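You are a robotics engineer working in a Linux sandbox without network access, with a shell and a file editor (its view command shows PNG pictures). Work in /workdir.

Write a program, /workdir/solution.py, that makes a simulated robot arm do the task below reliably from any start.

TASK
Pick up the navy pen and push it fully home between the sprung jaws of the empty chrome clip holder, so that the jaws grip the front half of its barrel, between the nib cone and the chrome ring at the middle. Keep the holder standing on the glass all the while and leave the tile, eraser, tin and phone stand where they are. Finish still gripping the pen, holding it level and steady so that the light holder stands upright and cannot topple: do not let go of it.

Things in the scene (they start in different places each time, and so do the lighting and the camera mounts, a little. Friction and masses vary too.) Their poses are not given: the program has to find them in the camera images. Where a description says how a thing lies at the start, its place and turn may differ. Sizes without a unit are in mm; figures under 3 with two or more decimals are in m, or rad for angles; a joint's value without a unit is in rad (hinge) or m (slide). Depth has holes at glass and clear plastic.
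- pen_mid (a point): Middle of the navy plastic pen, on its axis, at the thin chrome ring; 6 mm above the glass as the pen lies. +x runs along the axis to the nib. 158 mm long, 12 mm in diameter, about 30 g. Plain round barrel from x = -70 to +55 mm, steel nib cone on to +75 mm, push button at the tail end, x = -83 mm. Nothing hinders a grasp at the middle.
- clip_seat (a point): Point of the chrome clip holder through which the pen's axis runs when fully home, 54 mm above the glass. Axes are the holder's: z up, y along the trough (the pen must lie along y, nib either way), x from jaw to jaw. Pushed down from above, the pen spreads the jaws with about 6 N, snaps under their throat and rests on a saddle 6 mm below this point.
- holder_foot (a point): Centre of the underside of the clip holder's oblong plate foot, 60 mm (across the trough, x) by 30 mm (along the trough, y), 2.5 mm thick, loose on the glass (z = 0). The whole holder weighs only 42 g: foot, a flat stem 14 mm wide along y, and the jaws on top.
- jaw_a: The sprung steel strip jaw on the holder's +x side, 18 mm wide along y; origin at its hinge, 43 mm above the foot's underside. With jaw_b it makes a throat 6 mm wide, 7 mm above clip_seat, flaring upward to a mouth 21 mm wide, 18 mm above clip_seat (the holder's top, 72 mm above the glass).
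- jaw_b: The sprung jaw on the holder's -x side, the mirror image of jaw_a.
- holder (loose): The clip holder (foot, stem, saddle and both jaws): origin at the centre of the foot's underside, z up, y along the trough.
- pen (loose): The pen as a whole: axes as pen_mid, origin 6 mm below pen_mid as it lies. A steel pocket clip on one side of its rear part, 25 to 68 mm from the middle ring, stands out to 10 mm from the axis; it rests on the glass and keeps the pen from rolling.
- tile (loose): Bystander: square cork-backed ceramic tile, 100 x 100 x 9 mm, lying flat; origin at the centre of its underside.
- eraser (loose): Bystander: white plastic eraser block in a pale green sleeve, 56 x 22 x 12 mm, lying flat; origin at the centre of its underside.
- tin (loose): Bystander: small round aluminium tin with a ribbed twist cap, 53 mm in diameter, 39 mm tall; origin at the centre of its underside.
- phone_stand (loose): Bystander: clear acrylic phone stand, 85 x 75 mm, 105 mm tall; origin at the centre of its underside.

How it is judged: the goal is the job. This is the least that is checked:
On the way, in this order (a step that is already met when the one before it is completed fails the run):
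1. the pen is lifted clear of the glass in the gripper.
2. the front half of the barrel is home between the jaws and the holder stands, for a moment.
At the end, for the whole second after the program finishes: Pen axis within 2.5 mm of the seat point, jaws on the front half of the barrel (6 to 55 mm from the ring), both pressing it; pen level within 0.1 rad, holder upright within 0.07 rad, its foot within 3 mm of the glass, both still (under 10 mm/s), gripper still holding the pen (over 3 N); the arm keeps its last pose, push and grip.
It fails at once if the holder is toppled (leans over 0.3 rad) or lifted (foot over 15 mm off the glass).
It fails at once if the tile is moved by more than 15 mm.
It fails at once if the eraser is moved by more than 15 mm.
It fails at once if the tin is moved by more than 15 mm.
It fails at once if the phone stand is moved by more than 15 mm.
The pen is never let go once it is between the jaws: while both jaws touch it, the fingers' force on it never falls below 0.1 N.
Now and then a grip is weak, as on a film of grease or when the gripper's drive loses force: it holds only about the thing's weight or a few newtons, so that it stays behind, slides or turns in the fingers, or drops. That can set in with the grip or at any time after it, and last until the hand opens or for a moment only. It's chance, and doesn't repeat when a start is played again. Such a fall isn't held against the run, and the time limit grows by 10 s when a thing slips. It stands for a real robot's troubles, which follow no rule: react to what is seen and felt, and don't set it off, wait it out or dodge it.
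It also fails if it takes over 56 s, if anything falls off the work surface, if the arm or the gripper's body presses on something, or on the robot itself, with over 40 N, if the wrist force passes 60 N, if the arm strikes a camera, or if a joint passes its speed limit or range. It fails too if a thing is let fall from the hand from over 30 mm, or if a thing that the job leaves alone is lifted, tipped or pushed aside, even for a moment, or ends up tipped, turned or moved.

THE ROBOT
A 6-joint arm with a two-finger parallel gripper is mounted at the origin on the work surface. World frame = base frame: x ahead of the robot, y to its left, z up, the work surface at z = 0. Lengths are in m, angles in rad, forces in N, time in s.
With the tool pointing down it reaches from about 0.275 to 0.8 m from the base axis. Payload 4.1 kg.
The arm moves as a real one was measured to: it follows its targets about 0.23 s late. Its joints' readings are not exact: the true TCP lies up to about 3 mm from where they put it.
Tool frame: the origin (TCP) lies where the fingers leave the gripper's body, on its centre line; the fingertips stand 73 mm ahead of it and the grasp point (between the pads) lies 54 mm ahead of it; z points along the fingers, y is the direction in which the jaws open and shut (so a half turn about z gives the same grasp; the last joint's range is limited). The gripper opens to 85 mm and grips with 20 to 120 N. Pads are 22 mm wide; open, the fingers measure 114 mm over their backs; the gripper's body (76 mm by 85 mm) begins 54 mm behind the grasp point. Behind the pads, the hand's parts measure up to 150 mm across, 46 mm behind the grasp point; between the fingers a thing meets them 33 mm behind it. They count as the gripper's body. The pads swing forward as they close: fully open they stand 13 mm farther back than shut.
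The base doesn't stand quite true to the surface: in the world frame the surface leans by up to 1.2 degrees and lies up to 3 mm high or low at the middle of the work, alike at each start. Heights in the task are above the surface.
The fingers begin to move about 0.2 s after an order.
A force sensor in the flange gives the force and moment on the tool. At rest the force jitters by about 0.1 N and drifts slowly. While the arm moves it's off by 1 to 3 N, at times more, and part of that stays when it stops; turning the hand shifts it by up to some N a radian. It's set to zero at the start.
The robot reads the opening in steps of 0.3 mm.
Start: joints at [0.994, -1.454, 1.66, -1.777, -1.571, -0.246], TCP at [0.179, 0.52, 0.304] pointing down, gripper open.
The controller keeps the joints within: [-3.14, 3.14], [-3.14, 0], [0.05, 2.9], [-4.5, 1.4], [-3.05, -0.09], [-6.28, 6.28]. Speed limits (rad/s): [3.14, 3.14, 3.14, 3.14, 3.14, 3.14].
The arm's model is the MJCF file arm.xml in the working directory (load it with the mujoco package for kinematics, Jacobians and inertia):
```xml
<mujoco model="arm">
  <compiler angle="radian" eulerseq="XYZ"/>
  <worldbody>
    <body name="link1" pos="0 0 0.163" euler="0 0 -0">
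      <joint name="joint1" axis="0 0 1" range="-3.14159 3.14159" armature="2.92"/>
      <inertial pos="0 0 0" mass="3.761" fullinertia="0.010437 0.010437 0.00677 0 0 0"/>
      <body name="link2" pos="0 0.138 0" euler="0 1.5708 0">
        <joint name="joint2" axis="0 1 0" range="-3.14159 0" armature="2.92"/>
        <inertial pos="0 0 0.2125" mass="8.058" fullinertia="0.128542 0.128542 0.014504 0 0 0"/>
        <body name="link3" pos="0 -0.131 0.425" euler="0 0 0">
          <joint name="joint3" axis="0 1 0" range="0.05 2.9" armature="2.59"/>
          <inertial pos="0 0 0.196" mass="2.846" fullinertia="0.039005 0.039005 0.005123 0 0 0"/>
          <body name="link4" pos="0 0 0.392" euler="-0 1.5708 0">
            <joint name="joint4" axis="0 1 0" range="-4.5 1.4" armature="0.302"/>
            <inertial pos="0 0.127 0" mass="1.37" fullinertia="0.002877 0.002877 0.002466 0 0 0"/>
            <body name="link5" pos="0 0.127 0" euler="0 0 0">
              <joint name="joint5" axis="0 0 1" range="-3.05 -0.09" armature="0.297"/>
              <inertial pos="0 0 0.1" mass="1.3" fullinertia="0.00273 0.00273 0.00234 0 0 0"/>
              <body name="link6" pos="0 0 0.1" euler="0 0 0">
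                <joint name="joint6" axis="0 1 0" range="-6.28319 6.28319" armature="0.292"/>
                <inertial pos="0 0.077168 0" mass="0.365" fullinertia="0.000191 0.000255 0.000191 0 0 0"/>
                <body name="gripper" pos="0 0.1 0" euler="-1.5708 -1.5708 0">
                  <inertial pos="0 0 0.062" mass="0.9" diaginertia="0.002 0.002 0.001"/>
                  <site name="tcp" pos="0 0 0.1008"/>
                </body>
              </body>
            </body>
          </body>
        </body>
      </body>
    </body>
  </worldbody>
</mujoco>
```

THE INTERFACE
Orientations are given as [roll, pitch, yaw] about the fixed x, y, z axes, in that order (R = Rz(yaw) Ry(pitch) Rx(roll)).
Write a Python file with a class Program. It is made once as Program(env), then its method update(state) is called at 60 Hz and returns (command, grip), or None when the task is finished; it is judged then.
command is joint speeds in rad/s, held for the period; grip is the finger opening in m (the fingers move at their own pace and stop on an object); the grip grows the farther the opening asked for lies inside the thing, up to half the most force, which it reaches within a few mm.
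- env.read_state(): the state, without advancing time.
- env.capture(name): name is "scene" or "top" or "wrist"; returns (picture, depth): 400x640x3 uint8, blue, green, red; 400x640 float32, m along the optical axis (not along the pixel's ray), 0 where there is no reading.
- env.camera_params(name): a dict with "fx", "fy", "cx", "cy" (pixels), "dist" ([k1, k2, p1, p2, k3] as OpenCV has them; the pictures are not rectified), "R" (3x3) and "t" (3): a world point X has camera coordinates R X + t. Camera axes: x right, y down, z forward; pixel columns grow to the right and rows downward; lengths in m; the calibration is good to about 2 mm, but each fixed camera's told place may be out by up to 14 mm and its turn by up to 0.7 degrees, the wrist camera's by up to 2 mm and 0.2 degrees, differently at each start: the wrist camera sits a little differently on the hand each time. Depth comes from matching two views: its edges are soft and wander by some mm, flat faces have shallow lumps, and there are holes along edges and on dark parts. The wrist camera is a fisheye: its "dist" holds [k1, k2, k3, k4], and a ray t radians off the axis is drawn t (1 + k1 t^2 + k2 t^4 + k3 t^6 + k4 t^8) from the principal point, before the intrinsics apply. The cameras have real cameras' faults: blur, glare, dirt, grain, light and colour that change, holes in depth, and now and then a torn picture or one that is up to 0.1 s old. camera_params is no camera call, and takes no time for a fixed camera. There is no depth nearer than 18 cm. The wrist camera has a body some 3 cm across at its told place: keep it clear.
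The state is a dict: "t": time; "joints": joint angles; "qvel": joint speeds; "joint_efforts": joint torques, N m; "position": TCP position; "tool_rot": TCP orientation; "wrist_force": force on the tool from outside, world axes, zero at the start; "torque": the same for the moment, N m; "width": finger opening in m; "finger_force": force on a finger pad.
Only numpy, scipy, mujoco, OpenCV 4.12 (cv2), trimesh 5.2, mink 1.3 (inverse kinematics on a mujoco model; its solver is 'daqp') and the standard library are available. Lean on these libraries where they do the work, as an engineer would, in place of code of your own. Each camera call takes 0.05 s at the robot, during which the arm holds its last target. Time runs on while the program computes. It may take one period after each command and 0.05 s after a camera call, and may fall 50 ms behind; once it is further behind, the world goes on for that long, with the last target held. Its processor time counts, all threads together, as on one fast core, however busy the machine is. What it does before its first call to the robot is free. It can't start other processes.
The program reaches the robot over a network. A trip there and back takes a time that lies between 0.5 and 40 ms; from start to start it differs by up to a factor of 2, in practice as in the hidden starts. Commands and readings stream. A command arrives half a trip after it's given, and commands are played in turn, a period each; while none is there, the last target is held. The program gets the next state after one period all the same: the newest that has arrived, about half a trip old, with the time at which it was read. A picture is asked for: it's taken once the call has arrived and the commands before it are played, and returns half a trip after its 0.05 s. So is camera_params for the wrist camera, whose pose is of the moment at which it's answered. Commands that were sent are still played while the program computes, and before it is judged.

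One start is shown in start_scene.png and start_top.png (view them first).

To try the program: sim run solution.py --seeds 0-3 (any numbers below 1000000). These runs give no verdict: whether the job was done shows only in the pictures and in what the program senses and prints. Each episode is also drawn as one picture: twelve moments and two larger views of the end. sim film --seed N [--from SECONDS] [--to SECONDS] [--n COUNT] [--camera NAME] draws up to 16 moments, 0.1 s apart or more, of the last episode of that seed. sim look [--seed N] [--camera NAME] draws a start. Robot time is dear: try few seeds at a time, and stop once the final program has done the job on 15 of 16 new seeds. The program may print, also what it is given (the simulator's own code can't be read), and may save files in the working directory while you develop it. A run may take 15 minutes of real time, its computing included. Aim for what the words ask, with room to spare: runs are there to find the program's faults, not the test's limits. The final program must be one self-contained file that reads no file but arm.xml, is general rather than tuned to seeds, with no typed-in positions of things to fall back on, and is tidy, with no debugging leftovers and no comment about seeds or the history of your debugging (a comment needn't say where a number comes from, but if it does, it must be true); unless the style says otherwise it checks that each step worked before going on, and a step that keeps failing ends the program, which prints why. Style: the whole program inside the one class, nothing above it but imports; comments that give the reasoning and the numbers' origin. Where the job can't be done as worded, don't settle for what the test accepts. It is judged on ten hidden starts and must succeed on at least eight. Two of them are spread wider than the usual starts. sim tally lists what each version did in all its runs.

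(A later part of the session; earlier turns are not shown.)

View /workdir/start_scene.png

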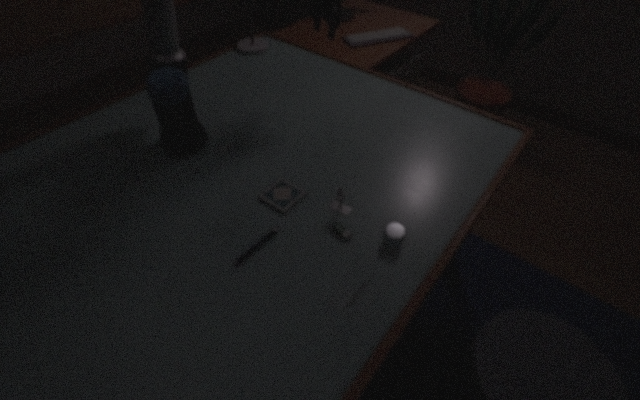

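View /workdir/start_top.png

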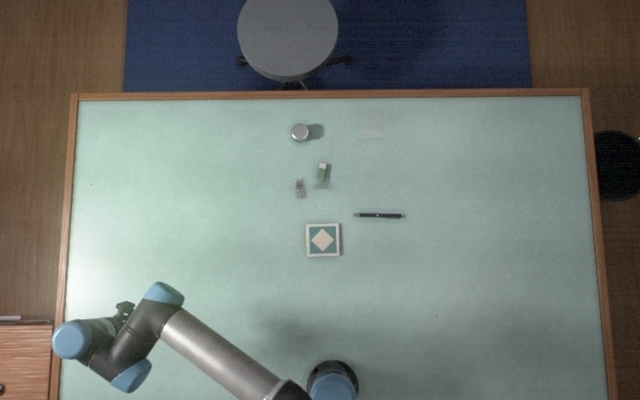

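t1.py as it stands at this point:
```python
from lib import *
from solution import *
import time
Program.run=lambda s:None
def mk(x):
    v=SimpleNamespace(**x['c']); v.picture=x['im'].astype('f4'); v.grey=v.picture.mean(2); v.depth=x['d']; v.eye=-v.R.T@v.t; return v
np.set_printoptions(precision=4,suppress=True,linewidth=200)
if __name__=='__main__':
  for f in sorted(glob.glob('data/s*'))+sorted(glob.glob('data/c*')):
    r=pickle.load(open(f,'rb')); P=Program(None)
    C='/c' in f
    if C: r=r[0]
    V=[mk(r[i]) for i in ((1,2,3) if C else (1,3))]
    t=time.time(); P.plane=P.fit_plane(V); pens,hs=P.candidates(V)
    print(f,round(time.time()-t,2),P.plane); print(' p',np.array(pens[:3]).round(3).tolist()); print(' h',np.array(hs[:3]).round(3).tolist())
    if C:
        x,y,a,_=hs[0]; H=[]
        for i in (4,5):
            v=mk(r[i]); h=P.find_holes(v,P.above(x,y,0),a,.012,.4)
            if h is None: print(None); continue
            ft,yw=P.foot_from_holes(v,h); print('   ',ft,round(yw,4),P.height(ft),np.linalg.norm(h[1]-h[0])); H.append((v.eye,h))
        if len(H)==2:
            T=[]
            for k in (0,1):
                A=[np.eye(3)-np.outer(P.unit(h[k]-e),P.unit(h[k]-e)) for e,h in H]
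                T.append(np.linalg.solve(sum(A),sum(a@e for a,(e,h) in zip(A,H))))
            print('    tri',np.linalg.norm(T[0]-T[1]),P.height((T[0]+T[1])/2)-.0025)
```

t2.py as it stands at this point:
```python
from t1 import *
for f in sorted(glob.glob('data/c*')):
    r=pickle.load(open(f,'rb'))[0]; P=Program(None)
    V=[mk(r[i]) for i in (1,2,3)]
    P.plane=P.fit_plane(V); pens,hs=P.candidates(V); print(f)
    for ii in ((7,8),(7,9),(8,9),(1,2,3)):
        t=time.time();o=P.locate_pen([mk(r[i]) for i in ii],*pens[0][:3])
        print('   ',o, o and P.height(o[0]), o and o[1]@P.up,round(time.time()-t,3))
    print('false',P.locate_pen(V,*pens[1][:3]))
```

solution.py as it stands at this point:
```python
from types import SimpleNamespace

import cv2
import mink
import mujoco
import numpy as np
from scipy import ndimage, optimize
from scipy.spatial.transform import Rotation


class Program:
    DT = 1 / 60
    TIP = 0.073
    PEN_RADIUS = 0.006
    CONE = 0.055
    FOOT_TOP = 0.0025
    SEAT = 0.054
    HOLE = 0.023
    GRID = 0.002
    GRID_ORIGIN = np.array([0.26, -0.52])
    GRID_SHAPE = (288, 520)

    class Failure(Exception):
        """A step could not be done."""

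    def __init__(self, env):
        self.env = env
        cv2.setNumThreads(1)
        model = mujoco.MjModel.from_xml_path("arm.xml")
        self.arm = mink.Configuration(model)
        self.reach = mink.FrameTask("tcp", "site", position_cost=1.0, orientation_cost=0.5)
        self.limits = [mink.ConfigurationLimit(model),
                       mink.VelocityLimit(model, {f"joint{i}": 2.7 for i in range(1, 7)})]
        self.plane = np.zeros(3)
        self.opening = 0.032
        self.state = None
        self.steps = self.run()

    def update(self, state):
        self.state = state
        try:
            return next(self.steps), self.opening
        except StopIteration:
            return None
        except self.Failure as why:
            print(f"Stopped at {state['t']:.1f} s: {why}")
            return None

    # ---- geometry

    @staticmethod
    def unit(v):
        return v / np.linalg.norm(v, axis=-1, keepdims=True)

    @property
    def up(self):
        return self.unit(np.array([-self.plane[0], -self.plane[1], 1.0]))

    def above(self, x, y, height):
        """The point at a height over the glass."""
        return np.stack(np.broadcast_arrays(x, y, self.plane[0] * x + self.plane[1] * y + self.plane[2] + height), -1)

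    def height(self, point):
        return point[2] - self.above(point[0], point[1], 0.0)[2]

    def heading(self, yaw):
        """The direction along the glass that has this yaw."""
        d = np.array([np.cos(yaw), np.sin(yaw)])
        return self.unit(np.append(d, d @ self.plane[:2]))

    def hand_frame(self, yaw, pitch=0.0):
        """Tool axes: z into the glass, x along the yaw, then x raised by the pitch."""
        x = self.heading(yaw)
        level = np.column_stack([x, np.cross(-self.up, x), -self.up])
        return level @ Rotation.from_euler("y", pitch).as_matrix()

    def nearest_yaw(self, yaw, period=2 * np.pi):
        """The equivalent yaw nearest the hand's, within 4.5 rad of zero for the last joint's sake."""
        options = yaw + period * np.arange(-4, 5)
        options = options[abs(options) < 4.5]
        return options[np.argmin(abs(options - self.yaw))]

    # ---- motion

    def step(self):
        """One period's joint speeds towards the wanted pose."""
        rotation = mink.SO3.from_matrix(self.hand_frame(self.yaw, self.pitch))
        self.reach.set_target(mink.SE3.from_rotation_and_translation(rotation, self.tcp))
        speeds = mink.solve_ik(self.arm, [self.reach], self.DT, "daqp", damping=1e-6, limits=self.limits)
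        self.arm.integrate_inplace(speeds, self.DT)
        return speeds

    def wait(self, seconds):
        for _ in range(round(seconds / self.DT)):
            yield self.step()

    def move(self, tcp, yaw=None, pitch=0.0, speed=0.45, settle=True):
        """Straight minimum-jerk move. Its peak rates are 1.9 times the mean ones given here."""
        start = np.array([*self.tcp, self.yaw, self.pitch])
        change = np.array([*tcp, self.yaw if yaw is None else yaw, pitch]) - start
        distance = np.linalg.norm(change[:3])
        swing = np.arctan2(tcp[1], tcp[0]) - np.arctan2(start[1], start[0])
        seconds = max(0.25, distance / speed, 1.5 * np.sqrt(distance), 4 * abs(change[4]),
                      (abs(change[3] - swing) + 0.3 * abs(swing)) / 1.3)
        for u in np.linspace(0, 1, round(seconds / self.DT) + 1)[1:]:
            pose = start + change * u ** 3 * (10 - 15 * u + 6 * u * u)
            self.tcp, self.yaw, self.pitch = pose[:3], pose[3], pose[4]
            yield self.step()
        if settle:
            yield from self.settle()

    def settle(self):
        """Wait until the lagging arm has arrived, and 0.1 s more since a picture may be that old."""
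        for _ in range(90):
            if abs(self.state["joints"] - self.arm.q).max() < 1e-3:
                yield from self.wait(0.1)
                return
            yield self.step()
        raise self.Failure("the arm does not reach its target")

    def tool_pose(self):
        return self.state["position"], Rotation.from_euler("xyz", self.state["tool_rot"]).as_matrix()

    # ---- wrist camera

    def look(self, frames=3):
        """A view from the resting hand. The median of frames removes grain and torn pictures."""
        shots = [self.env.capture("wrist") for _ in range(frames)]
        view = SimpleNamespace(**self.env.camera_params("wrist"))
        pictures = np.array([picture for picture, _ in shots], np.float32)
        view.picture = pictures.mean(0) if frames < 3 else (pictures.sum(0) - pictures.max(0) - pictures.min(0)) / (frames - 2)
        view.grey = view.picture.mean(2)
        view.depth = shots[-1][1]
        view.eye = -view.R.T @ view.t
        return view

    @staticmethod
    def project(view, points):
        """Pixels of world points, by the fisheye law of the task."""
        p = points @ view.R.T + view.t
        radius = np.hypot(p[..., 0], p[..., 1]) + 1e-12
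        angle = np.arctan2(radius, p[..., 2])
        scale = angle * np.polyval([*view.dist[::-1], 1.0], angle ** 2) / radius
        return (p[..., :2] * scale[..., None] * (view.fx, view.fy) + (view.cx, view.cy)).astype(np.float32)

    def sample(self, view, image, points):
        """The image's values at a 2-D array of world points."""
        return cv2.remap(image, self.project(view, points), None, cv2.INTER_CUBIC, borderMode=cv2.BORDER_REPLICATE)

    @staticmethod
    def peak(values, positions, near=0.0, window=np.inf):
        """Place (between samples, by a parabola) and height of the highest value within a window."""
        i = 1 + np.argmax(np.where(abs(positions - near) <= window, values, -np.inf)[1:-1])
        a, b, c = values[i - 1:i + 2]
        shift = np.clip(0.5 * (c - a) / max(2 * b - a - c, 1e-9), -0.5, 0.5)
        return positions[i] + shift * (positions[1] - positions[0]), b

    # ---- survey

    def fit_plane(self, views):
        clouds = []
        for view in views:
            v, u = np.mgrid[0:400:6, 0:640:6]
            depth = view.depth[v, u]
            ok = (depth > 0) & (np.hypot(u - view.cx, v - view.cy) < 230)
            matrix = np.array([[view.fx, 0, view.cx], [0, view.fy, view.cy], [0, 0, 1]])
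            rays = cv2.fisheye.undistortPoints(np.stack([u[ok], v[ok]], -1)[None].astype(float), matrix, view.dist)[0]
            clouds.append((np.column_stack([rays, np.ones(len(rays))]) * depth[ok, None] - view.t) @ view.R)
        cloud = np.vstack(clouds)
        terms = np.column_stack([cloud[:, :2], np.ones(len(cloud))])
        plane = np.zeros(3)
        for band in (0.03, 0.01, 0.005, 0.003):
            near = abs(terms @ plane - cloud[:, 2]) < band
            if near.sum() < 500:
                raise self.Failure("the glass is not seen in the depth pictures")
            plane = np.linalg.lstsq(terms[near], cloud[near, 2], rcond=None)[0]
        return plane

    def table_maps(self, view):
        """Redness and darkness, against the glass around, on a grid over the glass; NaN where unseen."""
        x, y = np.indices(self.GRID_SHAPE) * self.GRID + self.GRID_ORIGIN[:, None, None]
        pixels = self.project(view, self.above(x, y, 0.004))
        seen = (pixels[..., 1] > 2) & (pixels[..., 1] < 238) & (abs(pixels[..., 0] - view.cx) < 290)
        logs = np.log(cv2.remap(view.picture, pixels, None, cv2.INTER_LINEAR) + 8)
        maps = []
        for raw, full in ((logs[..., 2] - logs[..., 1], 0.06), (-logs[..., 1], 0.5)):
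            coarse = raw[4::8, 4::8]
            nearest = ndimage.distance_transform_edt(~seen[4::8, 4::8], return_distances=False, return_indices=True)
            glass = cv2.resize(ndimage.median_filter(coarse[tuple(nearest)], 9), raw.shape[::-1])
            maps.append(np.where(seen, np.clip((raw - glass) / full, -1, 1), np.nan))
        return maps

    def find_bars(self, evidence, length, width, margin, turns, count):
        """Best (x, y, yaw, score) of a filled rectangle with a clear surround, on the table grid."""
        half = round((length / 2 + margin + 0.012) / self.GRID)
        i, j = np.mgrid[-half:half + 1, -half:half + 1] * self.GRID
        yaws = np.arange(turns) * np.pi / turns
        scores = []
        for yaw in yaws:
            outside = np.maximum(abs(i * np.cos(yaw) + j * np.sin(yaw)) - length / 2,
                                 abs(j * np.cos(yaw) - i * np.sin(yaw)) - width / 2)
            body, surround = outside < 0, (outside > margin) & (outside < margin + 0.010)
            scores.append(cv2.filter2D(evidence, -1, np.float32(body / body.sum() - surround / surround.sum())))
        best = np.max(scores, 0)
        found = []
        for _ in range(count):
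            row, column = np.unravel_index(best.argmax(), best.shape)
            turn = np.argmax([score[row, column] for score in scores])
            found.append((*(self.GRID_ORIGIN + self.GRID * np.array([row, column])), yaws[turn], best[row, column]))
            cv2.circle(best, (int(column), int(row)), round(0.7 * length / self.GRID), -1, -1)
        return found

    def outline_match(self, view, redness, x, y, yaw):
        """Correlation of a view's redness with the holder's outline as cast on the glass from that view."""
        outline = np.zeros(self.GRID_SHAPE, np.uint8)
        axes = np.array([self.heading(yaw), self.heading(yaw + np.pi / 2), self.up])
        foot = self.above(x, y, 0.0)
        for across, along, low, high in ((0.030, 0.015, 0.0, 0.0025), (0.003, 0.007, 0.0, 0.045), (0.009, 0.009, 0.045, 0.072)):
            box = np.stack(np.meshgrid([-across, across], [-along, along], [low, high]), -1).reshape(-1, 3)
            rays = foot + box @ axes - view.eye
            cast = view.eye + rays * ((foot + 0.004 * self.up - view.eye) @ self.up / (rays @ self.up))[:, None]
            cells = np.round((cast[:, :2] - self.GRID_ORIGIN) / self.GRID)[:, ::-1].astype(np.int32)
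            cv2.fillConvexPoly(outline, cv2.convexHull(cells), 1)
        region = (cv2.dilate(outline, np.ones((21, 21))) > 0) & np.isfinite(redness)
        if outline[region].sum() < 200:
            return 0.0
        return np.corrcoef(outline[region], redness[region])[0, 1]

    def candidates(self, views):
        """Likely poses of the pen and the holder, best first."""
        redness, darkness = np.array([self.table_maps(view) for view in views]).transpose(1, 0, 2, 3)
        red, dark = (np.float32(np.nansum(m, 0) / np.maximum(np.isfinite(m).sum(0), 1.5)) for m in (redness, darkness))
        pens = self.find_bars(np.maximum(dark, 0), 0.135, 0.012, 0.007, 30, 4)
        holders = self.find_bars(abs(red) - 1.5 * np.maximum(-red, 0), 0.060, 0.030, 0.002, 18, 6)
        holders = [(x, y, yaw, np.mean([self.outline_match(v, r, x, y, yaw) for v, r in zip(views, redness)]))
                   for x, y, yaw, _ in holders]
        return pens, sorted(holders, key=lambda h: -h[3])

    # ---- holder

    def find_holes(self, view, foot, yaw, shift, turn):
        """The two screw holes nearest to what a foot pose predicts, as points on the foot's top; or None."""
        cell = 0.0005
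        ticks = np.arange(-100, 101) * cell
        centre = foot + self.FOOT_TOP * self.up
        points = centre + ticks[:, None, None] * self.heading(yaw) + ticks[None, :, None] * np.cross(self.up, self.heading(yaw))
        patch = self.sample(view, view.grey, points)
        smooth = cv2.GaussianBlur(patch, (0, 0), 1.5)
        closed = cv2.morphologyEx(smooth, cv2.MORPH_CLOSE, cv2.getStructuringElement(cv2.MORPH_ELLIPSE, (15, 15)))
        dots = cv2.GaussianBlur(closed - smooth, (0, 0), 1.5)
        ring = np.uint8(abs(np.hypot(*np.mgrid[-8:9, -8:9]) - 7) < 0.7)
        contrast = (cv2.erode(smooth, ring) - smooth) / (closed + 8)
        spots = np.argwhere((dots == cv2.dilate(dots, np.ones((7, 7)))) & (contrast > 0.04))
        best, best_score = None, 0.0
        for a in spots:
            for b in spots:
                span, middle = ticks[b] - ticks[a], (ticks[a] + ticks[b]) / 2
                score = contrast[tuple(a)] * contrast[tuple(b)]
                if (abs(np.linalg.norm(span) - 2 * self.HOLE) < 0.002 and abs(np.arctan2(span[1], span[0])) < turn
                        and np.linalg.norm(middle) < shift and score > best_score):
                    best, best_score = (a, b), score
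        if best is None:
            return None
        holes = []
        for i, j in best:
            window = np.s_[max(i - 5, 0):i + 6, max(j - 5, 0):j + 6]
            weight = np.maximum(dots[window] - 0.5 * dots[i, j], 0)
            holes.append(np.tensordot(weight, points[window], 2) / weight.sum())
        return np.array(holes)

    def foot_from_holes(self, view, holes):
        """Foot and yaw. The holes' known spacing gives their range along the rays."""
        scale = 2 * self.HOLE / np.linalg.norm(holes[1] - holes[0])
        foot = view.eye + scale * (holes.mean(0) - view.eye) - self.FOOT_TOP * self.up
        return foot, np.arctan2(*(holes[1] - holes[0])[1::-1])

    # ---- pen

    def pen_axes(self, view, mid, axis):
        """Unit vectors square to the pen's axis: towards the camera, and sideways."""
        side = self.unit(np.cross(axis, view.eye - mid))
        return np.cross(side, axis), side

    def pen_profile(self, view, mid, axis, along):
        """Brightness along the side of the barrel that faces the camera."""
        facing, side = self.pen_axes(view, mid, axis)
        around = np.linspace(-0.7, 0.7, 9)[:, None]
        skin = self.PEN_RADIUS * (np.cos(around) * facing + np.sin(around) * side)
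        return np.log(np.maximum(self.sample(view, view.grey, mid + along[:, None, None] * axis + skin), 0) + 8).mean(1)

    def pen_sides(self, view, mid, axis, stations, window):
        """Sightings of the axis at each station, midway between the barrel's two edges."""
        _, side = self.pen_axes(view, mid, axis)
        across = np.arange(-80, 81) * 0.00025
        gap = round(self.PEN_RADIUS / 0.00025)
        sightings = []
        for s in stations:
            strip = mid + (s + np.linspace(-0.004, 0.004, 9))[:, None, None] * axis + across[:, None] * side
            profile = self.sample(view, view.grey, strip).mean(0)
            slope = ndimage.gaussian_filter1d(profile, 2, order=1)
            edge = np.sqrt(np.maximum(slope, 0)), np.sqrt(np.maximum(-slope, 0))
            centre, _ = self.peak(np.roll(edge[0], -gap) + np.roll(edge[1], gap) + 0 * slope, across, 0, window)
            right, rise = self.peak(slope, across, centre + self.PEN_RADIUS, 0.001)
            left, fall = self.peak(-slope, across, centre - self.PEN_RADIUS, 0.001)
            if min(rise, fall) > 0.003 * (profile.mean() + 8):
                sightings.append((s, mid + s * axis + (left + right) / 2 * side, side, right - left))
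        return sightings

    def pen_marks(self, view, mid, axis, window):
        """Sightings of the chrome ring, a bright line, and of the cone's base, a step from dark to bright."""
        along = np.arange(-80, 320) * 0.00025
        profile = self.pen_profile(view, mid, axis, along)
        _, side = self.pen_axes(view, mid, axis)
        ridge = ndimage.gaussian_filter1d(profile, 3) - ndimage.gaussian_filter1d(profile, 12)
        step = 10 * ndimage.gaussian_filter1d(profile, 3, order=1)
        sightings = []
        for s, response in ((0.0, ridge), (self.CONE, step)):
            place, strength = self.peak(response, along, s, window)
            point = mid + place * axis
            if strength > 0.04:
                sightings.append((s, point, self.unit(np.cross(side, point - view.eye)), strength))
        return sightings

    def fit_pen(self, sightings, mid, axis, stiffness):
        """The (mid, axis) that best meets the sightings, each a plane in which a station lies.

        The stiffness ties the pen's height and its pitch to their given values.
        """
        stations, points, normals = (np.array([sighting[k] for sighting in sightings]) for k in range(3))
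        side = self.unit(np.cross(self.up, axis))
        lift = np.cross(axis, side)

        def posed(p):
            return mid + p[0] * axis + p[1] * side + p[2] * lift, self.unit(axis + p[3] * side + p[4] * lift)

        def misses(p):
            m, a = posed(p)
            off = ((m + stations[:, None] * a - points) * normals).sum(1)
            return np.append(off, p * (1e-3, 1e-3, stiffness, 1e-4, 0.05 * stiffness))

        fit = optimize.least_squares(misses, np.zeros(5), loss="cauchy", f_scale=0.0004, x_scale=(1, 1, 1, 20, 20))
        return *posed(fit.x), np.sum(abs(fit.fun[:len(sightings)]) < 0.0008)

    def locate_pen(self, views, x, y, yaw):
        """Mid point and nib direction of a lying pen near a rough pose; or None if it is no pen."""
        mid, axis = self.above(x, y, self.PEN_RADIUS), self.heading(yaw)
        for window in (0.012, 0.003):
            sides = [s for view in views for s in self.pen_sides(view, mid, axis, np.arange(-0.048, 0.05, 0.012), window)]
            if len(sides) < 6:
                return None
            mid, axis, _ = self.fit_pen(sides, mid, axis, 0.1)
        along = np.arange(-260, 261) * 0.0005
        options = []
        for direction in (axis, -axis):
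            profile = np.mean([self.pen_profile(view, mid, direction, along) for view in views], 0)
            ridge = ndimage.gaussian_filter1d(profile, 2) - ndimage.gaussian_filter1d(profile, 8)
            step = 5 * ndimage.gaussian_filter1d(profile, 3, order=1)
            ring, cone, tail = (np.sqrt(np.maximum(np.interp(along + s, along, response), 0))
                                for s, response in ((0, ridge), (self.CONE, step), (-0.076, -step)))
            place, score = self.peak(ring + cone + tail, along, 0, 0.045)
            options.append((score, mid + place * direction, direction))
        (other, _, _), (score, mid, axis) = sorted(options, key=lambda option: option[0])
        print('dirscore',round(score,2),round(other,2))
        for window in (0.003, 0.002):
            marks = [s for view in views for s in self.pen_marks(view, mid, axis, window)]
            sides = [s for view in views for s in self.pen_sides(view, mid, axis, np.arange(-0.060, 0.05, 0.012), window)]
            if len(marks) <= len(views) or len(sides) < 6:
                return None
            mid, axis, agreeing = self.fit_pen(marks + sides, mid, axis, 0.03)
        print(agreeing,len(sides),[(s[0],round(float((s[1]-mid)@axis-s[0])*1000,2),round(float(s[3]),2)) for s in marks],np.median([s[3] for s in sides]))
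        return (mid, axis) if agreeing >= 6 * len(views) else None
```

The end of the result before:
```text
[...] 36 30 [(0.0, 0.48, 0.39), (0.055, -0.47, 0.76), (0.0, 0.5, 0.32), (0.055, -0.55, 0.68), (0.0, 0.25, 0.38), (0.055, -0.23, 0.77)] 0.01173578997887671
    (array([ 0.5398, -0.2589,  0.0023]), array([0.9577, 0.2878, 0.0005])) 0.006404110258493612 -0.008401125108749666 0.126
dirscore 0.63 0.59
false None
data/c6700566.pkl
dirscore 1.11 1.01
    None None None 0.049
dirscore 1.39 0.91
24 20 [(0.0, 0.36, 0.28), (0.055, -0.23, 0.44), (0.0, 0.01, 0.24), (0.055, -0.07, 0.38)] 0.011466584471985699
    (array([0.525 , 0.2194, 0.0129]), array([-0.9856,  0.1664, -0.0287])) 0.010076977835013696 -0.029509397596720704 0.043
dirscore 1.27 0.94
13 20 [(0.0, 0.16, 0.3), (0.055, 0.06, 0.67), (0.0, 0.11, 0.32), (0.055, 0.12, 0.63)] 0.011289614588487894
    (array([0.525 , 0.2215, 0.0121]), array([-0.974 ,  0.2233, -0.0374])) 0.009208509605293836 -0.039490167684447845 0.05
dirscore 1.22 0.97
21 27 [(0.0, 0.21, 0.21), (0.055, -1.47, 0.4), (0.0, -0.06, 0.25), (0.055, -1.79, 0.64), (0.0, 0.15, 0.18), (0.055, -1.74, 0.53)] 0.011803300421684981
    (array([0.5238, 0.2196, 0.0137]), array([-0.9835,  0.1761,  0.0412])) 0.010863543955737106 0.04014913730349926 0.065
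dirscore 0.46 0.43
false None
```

```bash
cd /workdir; cat > t3.py <<'E'
from t1 import *
import io,contextlib
rows=[]
for f in sorted(glob.glob('data/c*')):
    r=pickle.load(open(f,'rb'))[0]; P=Program(None)
    V=[mk(r[i]) for i in (1,2,3)]
    P.plane=P.fit_plane(V); pens,hs=P.candidates(V)
    mid,ax=P.locate_pen([mk(r[i]) for i in (7,9)],*pens[0][:3])
    for i in (7,8,9):
        v=mk(r[i]); _,side=P.pen_axes(v,mid,ax)
        pts=mid+(np.arange(-360,340)*.00025)[None,:,None]*ax+(np.arange(-60,61)*.00025)[:,None,None]*side
        im=np.maximum(P.sample(v,v.picture,pts),0); L=np.log(im+8); ch=L[...,2]-L[...,1]+.5*(L[...,0]-L[...,1]); ch-=np.median(ch[[0,-1]])
        im=np.clip(im*200/np.percentile(im,90),0,255); c=np.repeat(np.clip(80+ch*500,0,255)[...,None],3,2)
        o=np.hstack([im,c]); o[[36,84],::12]=(0,0,255); rows.append(o)
cv2.imwrite('m.png',np.vstack(rows))
E
python t3.py >/dev/null
```

View /workdir/m.png

```text
[ WARN:0@3.190] global loadsave.cpp:1063 imwrite_ Unsupported depth image for selected encoder is fallbacked to CV_8U.
```

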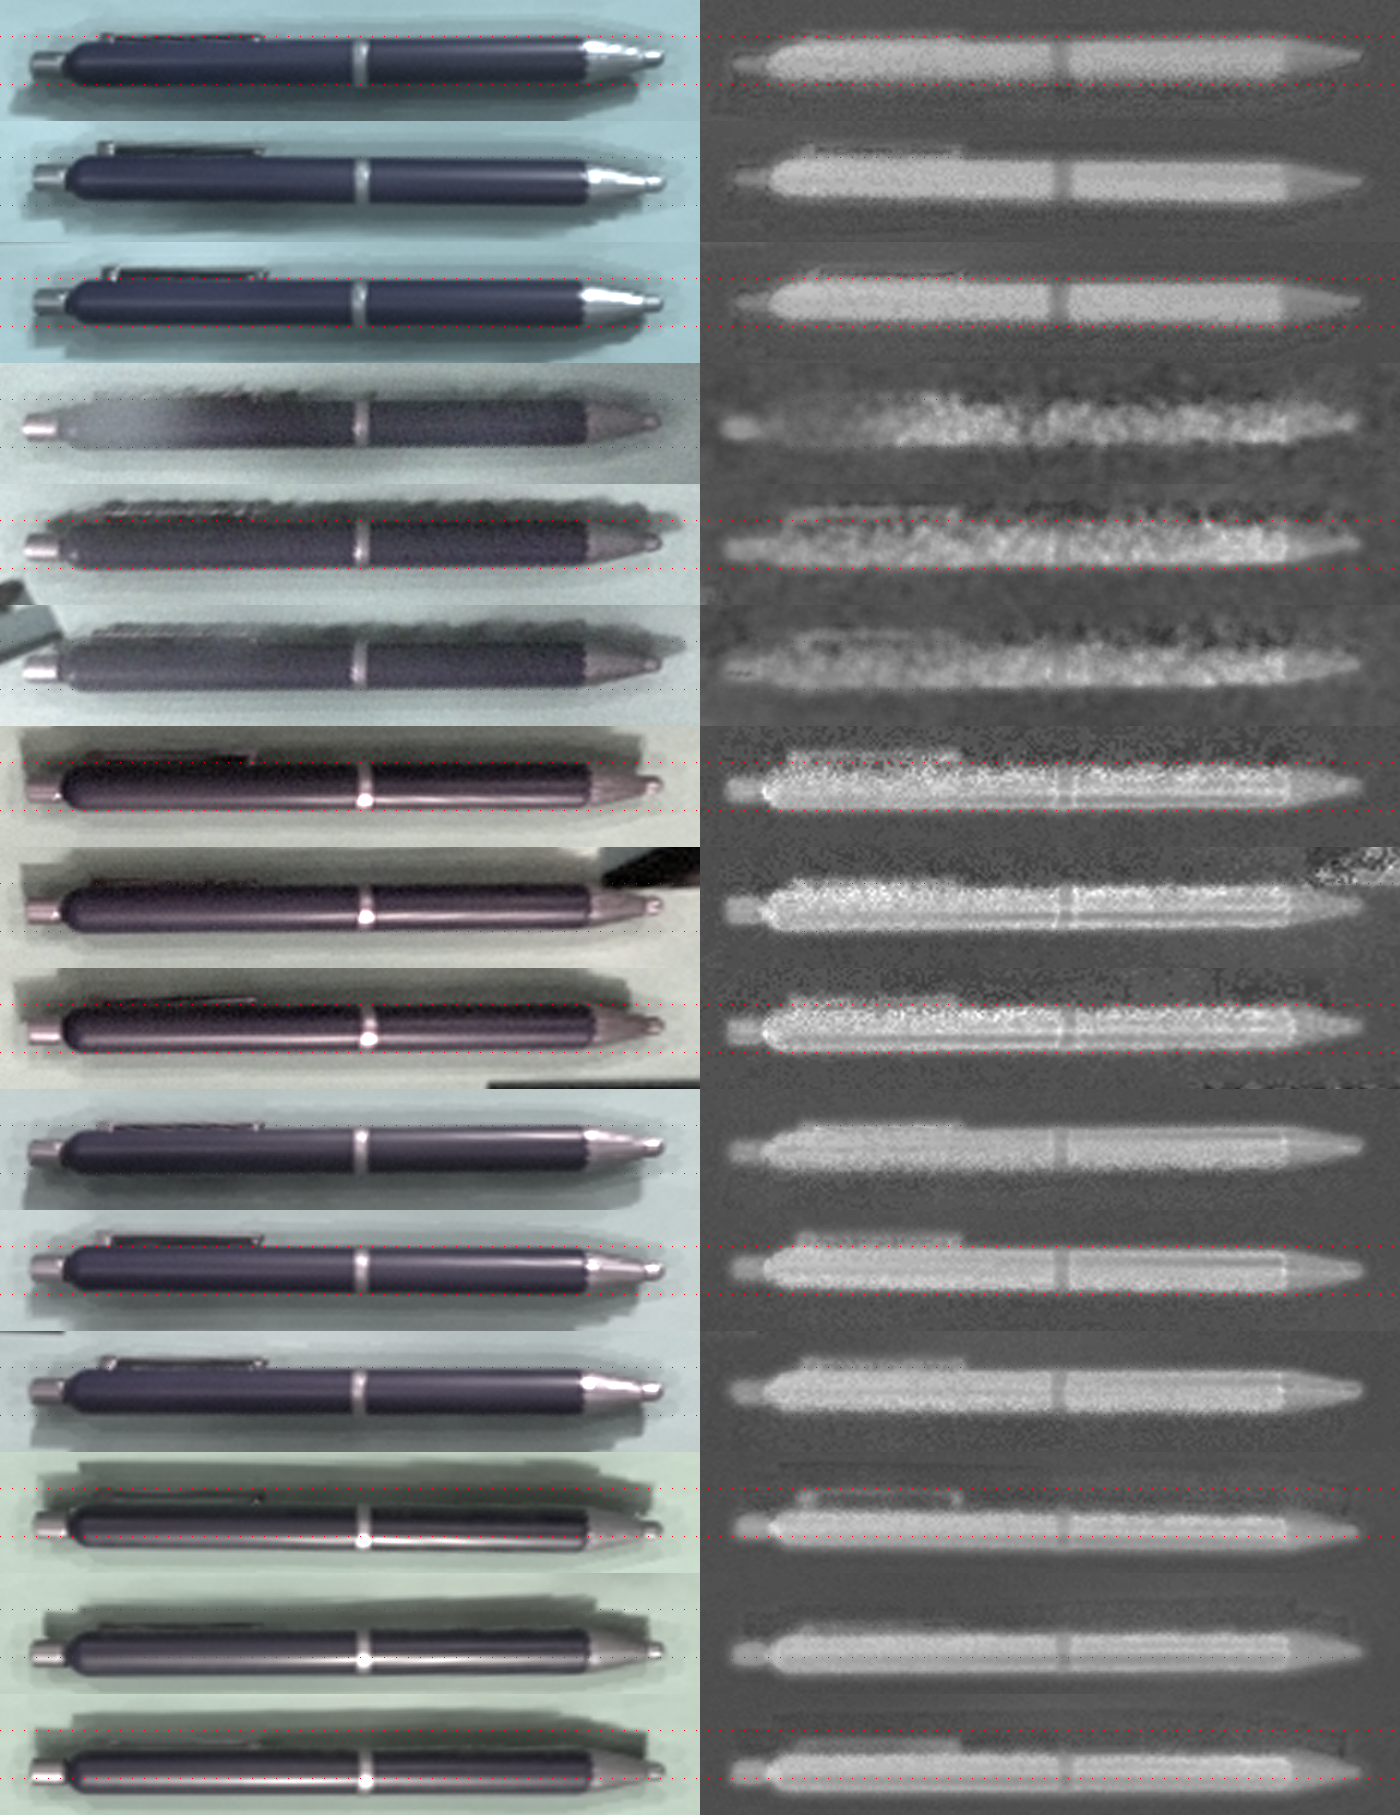

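```bash
cd /workdir; python - <<'E'
s=open('solution.py').read()
a=s.index("    def pen_sides"); b=s.index("    def pen_marks")
s=s[:a]+'''    def pen_sides(self, view, mid, axis, stations, window, held=False):
        """Sightings of the axis at each station, midway between the barrel's two edges.

        A lying pen merges with its shadow in brightness but not in colour. A held one has no shadow beside
        it, and there brightness is sharper and also tells it from the holder below.
        """
        _, side = self.pen_axes(view, mid, axis)
        across = np.arange(-100, 101) * 0.00025
        gap = round(self.PEN_RADIUS / 0.00025)
        sightings = []
        for s in stations:
            strip = mid + (s + np.linspace(-0.004, 0.004, 13))[:, None, None] * axis + across[:, None] * side
            colours = np.maximum(self.sample(view, view.picture, strip).mean(0), 0) + 8
            profile = colours.mean(1) / colours.mean() if held else np.log(colours) @ (-2, 6, -4)
            slope = ndimage.gaussian_filter1d(profile, 1.5 if held else 4, order=1)
            rising, falling = np.sqrt(np.maximum(slope, 0)), np.sqrt(np.maximum(-slope, 0))
            centre, _ = self.peak(np.roll(rising, -gap) + np.roll(falling, gap), across, 0, window)
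            right, rise = self.peak(slope, across, centre + self.PEN_RADIUS, 0.0012)
            left, fall = self.peak(-slope, across, centre - self.PEN_RADIUS, 0.0012)
            if min(rise, fall) > 0.005:
                sightings.append((s, mid + s * axis + (left + right) / 2 * side, side, right - left))
        return sightings

'''+s[b:]
open('solution.py','w').write(s)
E
python t2.py
```

```text
data/c10116415.pkl
dirscore 1.47 0.89
24 20 [(0.0, 0.05, 0.34), (0.055, -0.56, 0.72), (0.0, 0.35, 0.36), (0.055, -0.14, 0.76)] 0.010092879350581523
    (array([ 0.5176, -0.1841,  0.0056]), array([ 0.7721,  0.6355, -0.0045])) 0.004289895217042236 -0.018611280975833484 0.052
dirscore 1.44 0.88
24 20 [(0.0, 0.2, 0.34), (0.055, -0.25, 0.69), (0.0, 0.56, 0.36), (0.055, -0.18, 0.8)] 0.010061807257572029
    (array([ 0.5175, -0.1843,  0.0056]), array([ 0.7723,  0.6352, -0.0064])) 0.0043242145820524104 -0.02049310674052663 0.052
dirscore 1.51 0.93
24 20 [(0.0, 0.11, 0.36), (0.055, 0.07, 0.76), (0.0, 0.02, 0.36), (0.055, -0.44, 0.79)] 0.01010954153129879
    (array([ 0.5179, -0.1842,  0.0045]), array([ 0.7734,  0.6338, -0.0095])) 0.003190084844482312 -0.023596560637078958 0.051
dirscore 1.39 0.98
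24 30 [(0.0, 1.83, 0.28), (0.055, 0.09, 0.41), (0.0, 1.34, 0.29), (0.055, -0.02, 0.5), (0.0, -0.0, 0.34), (0.055, -0.98, 0.6)] 0.011510142016173175
    (array([ 0.5191, -0.184 ,  0.0081]), array([ 0.784 ,  0.6205, -0.0213])) 0.006856046379377704 -0.035148500357823534 0.075
false None
data/c14793614.pkl
dirscore 1.44 1.07
17 20 [(0.0, -0.11, 0.35), (0.055, -0.03, 0.59), (0.0, -0.11, 0.36), (0.055, 0.15, 0.68)] 0.0103663757513097
    (array([0.5016, 0.1774, 0.0134]), array([ 0.2428, -0.9695, -0.0343])) 0.004188870055062263 -0.01425046286072492 0.055
dirscore 1.47 1.0
19 20 [(0.0, -0.22, 0.35), (0.055, -0.3, 0.59), (0.0, 0.22, 0.35), (0.055, 0.07, 0.68)] 0.01012232495704968
    (array([0.5016, 0.1772, 0.0145]), array([ 0.2448, -0.9682, -0.0513])) 0.0052914496190287 -0.03127180926425357 0.053
dirscore 1.2 1.1
22 20 [(0.0, -0.09, 0.36), (0.055, -0.29, 0.68), (0.0, -0.17, 0.35), (0.055, -0.03, 0.68)] 0.010486633639075486
    (array([0.5013, 0.1768, 0.0125]), array([ 0.2556, -0.9666, -0.0158])) 0.0033546048208759564 0.004166180504758381 0.054
dirscore 0.89 0.75
22 23 [(0.0, 0.45, 0.39), (0.0, -0.22, 0.15), (0.0, 0.01, 0.24), (0.055, 0.07, 0.07)] 0.010174862284523868
    (array([0.5004, 0.1786, 0.0146]), array([-0.2238,  0.9596,  0.1703])) 0.005340323683460942 0.15038864766328905 0.081
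dirscore 0.46 0.46
false None
data/c206633.pkl
dirscore 1.62 1.02
24 20 [(0.0, -0.05, 0.48), (0.055, -0.03, 0.6), (0.0, 0.1, 0.46), (0.055, -0.05, 0.6)] 0.010807059418038285
    (array([ 0.5287, -0.3527,  0.0022]), array([-0.6391,  0.7689, -0.0184])) 0.006879101673536713 -0.03140794851089856 0.049
dirscore 1.73 1.1
23 20 [(0.0, 0.11, 0.48), (0.055, 0.0, 0.61), (0.0, -0.02, 0.46), (0.055, -0.09, 0.53)] 0.010628607290299873
    (array([ 0.5288, -0.3528,  0.002 ]), array([-0.6412,  0.7673, -0.0106])) 0.006683233456358384 -0.023597341774162204 0.052
dirscore 1.71 1.15
23 20 [(0.0, 0.16, 0.46), (0.055, 0.07, 0.6), (0.0, -0.11, 0.46), (0.055, 0.05, 0.53)] 0.010913940597702437
    (array([ 0.5287, -0.3527,  0.0022]), array([-0.6408,  0.7675, -0.0195])) 0.006855780963042509 -0.03247981484732021 0.052
dirscore 1.57 1.03
31 30 [(0.0, 1.54, 0.32), (0.055, 1.29, 0.6), (0.0, 0.29, 0.4), (0.055, -0.14, 0.8), (0.0, 0.14, 0.42), (0.055, -0.86, 0.99)] 0.010153053123111645
    (array([ 0.5276, -0.3514, -0.0004]), array([-0.635 ,  0.7721,  0.0247])) 0.004182496138275867 0.011566174379758501 0.074
false None
data/c2873851.pkl
dirscore 1.47 0.85
24 20 [(0.0, 0.08, 0.41), (0.055, -0.25, 0.75), (0.0, 0.28, 0.4), (0.055, -0.11, 0.75)] 0.010748904632302327
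    (array([ 0.5399, -0.2592,  0.0053]), array([ 0.9548,  0.2969, -0.0159])) 0.009462819959370122 -0.025021551804407245 0.074
dirscore 1.49 0.89
22 20 [(0.0, 0.12, 0.41), (0.055, -0.21, 0.76), (0.0, 0.49, 0.38), (0.055, -0.18, 0.83)] 0.010656309478609563
    (array([ 0.5398, -0.2593,  0.0054]), array([ 0.955 ,  0.2961, -0.0166])) 0.009506065062586284 -0.02569246130169308 0.074
dirscore 1.48 0.86
23 20 [(0.0, 0.02, 0.4), (0.055, 0.07, 0.76), (0.0, 0.09, 0.38), (0.055, -0.26, 0.83)] 0.01076267521979138
    (array([ 0.5401, -0.2593,  0.0047]), array([ 0.9555,  0.2932, -0.0328])) 0.00886279182510632 -0.04184079966883222 0.074
dirscore 1.57 0.98
36 30 [(0.0, 0.67, 0.39), (0.055, -0.22, 0.69), (0.0, 0.69, 0.33), (0.055, -0.37, 0.66), (0.0, 0.3, 0.38), (0.055, -0.33, 0.75)] 0.010362847520252445
    (array([ 0.5398, -0.2585,  0.0035]), array([0.9551, 0.296 , 0.0159])) 0.007590498500090673 0.006794729160659556 0.108
dirscore 0.72 0.69
false None
data/c6700566.pkl
dirscore 1.44 0.84
24 20 [(0.0, 0.34, 0.38), (0.055, -0.19, 0.7), (0.0, 0.15, 0.36), (0.055, -0.57, 0.66)] 0.009970391310280158
    (array([0.5257, 0.2245, 0.0129]), array([-0.9849,  0.1726, -0.0147])) 0.010002660557609875 -0.015665355502912207 0.058
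dirscore 1.41 0.84
24 20 [(0.0, 0.57, 0.39), (0.055, -0.09, 0.7), (0.0, 0.05, 0.37), (0.055, -0.78, 0.62)] 0.010029620873192285
    (array([0.5259, 0.2243, 0.0132]), array([-0.9852,  0.1708, -0.0127])) 0.010257458368942256 -0.01363841486935685 0.06
dirscore 1.59 1.0
24 20 [(0.0, 0.09, 0.36), (0.055, 0.02, 0.67), (0.0, -0.03, 0.37), (0.055, 0.07, 0.65)] 0.010106553957410905
    (array([0.5257, 0.2243, 0.0121]), array([-0.9855,  0.1662, -0.0348])) 0.009163082322277177 -0.0356767934855946 0.068
dirscore 1.47 1.04
26 22 [(0.0, -0.04, 0.33), (0.055, -0.66, 0.5), (0.0, 0.24, 0.24), (0.055, -0.34, 0.58), (0.0, 0.94, 0.17), (0.055, 0.01, 0.42)] 0.010163373828498287
    (array([0.5252, 0.2255, 0.0145]), array([-0.9836,  0.1792, -0.0196])) 0.011491567833792217 -0.020762368298084994 0.113
dirscore 0.5 0.47
false None
```

```bash
cd /workdir; python - <<'E'
s=open('solution.py').read()
s=s.replace('''        gap = round(self.PEN_RADIUS / 0.00025)
''','''        radius = self.PEN_RADIUS if held else 0.00525
        gap = round(radius / 0.00025)
''').replace("centre + self.PEN_RADIUS, 0.0012","centre + radius, 0.0012").replace("centre - self.PEN_RADIUS, 0.0012","centre - radius, 0.0012")
s=s.replace('''(np.sqrt(np.maximum(np.interp(along + s, along, response), 0))
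''','''(np.interp(along + s, along, response)
''').replace("ring + cone + tail, along","2 * ring + 2 * cone + tail, along")
s=s.replace("    CONE = 0.055\n","    CONE = 0.055\n    GRASP = 0.003\n    JAWS = 0.028\n    CLEAR = 0.118\n")
open('solution.py','w').write(s)
E
cat > part_run.py <<'E'

    def force(self):
        return self.state["wrist_force"] @ self.up

    def creep(self, distance, speed, limit):
        rest = self.force()
        for _ in range(round(distance / speed / self.DT)):
            self.tcp = self.tcp - speed * self.DT * self.up
            yield self.step()
            if self.force() - rest > limit:
                self.tcp = self.tcp + self.up * ((self.state["position"] - self.tcp) @ self.up)
                return True
        return False

    def view_from(self, x, y, yaw, ahead, aside, height=None):
        frame = self.hand_frame(yaw)
        yield from self.move(self.above(x, y, self.TIP + (height or self.CLEAR)) - frame @ (ahead, aside, 0), yaw)
        return self.look()

    def run(self):
        self.arm.update(self.state["joints"])
        self.tcp, self.yaw, self.pitch = self.state["position"], self.state["tool_rot"][2], 0.0
        views = []
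        for y in (0.2, 0.0, -0.2):
            yield from self.move(np.array([0.48, y, 0.35]), 0.0)
            views.append(self.look(1))
        self.plane = self.fit_plane(views)
        pens, holders = self.candidates(views)
        print(self.state['t'],pens[0],holders[0])
        x, y, yaw, _ = holders[0]
        hyaw = self.nearest_yaw(yaw + np.pi / 2, np.pi)
        view = yield from self.view_from(x, y, hyaw, 0.060, -0.017)
        foot, fyaw = self.foot_from_holes(view, self.find_holes(view, self.above(x, y, 0), hyaw - np.pi / 2, 0.012, 0.4))
        print(self.state['t'],'foot',foot,fyaw,self.height(foot))
        self.plane[2] += self.height(foot)
        x, y, yaw, _ = pens[0]
        yaw = self.nearest_yaw(yaw, np.pi)
        views = []
        for aside in (-0.060, 0.030):
            views.append((yield from self.view_from(x, y, yaw, 0.060, aside)))
        mid, axis = self.locate_pen(views, x, y, yaw)
        print(self.state['t'],'pen',mid,axis,self.height(mid))
        yaw = self.nearest_yaw(np.arctan2(axis[1], axis[0]))
        spot = mid + self.GRASP * axis
        yield from self.move(spot + (self.TIP + self.CLEAR) * self.up, yaw, settle=False)
        yield from self.move(spot + (self.TIP + 0.0) * self.up, yaw)
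        self.look()
        hit = yield from self.creep(0.016, 0.006, 3)
        print(self.state['t'],'touch',hit,self.height(self.tcp)-self.TIP)
        yield from self.wait(0.4)
        yield from self.move(self.tcp + 0.002 * self.up)
        self.opening = 0.0
        yield from self.wait(1.0)
        print(self.state['t'],self.state['width'],self.state['finger_force'])
        self.look()
        yield from self.move(self.tcp + self.CLEAR * self.up)
        self.look()
        hyaw = self.nearest_yaw(fyaw + np.pi / 2, np.pi)
        yield from self.view_from(*foot[:2], hyaw, 0.025, 0.006)
        view = yield from self.view_from(*foot[:2], hyaw, 0.025, 0.006, 0.080)
        foot, fyaw = self.foot_from_holes(view, self.find_holes(view, foot, hyaw - np.pi / 2, 0.008, 0.1))
        print(self.state['t'],'foot',foot,fyaw,self.height(foot))
        p, R = self.tool_pose()
        sd = self.pen_sides(view, p + R @ (-0.003, 0, 0.069), R[:, 0], (0.020,0.028,0.036, 0.044, 0.050), 0.004, True)
        print([(round(float((s[1]-p)@s[2])*1000,2),round(float(s[3])*1000,2)) for s in sd])
        ey = np.median([(s[1] - p) @ R[:, 1] for s in sd])
        hyaw = fyaw + np.pi / 2; hyaw = self.nearest_yaw(hyaw, np.pi)
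        seat = foot + self.SEAT * self.up
        yield from self.move(seat + 0.020 * self.up - self.hand_frame(hyaw) @ (0.025, ey, 0.069), hyaw)
        self.look()
        hit = yield from self.creep(0.026, 0.005, 13)
        print(self.state['t'],'seat',hit,(self.tcp-seat)@self.up-.069)
        yield from self.wait(0.6)
        self.look()
        yield from self.move(self.tcp+.0005*self.up)
        yield from self.wait(0.6)
E
cat > devtail.py <<'E'

import pickle,os
_P=Program
class Program(_P):
    def __init__(s,env):
        s._v=[]; s._s=[]; s._tag=int.from_bytes(os.urandom(3),'big'); print('TAG',s._tag)
        np.set_printoptions(precision=4,suppress=True,linewidth=200,legacy='1.25')
        super().__init__(env)
    def look(s,*a,**k):
        v=super().look(*a,**k); v.st=s.state; v.plane=s.plane.copy(); s._v.append(v); return v
    def _dump(s):
        V=[dict(vars(v),picture=v.picture.astype('u1'),grey=None,depth=v.depth.astype('f2')) for v in s._v]
        pickle.dump((V,s._s),open(f'data/r{s._tag}.pkl','wb'))
    def update(s,st):
        try: o=super().update(st)
        except Exception:
            import traceback; print(traceback.format_exc()); o=None
        s._s.append((st,s.tcp.copy(),s.opening))
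        if o is None: s._dump()
        return o
E
cat solution.py part_run.py devtail.py > dev.py; sim run dev.py --seeds 11-13
```

```text
seed 11: ran (30.1 s, 0.53 s of it while the program computed)
  peaks (forces smoothed over 0.04 s; joint_speed as a share of its limit): {'wrist_N': 17.19, 'joint_speed': 0.68}
  printed:
    TAG 16204449
    4.5417 (0.476, 0.15800000000000003, 2.4085543677521746, 0.83787805) (0.5820000000000001, -0.194, 0.3490658503988659, 0.892843502662321)
    6.8667 foot [ 0.5837 -0.1932 -0.0016] -2.7068788263810584 -0.0005447762431612325
    dirscore 1.71 0.97
    23 20 [(0.0, 0.09, 0.47), (0.055, -0.4, 0.77), (0.0, 0.25, 0.39), (0.055, -0.12, 0.72)] 0.009359726802303351
    10.05 pen [0.4833 0.1606 0.0124] [ 0.7154 -0.696  -0.0616] 0.007676255865340835
    14.0 touch True -0.0015100679663861277
    15.9833 0.009345 59.20962452888489
    20.4417 foot [ 0.5837 -0.1936 -0.001 ] -2.707931194419291 0.0005490425394825585
    [(-8.67, 12.17), (-8.75, 12.24), (-8.96, 11.87), (-8.94, 11.85), (-8.77, 12.28)]
    26.8 seat True -0.0031604501310765754
seed 12: ran (31.48 s, 0.59 s of it while the program computed)
  peaks (forces smoothed over 0.04 s; joint_speed as a share of its limit): {'wrist_N': 20.23, 'joint_speed': 0.5}
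  printed:
    TAG 16762806
    4.55 (0.552, -0.186, 0.41887902047863906, 0.8867354) (0.41600000000000004, 0.32999999999999996, 2.9670597283903604, 0.8745736604706081)
    6.9583 foot [0.4143 0.3281 0.01  ] -0.22952717269311534 0.001932670076569807
    dirscore 2.17 1.15
    24 20 [(0.0, 0.27, 0.46), (0.055, -0.37, 0.92), (0.0, 0.43, 0.42), (0.055, -0.3, 0.88)] 0.009893948691369838
    10.4083 pen [ 0.5612 -0.1817  0.0059] [ 0.8984  0.4389 -0.0134] 0.00641181640620148
    14.2917 touch True -0.0022689908934816483
    16.2583 0.009078 59.303297996520996
    21.05 foot [0.4145 0.3281 0.0096] -0.22997436059004608 -0.00036828870202053506
    [(-9.3, 12.44), (-9.37, 12.3), (-9.44, 12.27), (-9.17, 11.83), (-9.33, 12.37)]
    27.55 seat False -0.0060000000000016845
    Stopped at 30.2 s: the arm does not reach its target
seed 13: ran (33.47 s, 0.44 s of it while the program computed)
  peaks (forces smoothed over 0.04 s; joint_speed as a share of its limit): {'wrist_N': 19.79, 'joint_speed': 0.74}
  printed:
    TAG 2946248
    4.55 (0.496, -0.128, 2.827433388230814, 0.818919) (0.5940000000000001, 0.14600000000000002, 0.6981317007977318, 0.8872887286056171)
    7.0333 foot [0.5942 0.1468 0.0059] -2.503199213344236 -0.0011048313493372437
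    dirscore 1.93 1.12
    24 20 [(0.0, 0.12, 0.46), (0.055, -0.14, 0.7), (0.0, 0.14, 0.45), (0.055, -0.16, 0.71)] 0.010416777833325744
    10.5 pen [ 0.4916 -0.1242  0.007 ] [-0.9354  0.3534 -0.0129] 0.006965783494787891
    16.525 touch True -0.0022902293605234214
    18.525 0.009345 59.20297980308533
    23.0917 foot [0.5947 0.1468 0.0067] 0.6334291406103228 0.0008356722935888589
    [(-7.98, 12.31), (-7.93, 11.91), (-7.86, 11.87), (-7.81, 12.1), (-7.85, 12.18)]
    29.5167 seat False -0.005999999999998784
    Stopped at 32.1 s: the arm does not reach its target
seed 11 drawn, picture: /workdir/pics/film_19_11.png
seed 12 drawn, picture: /workdir/pics/film_19_12.png
seed 13 drawn, picture: /workdir/pics/film_19_13.png
3 run
```

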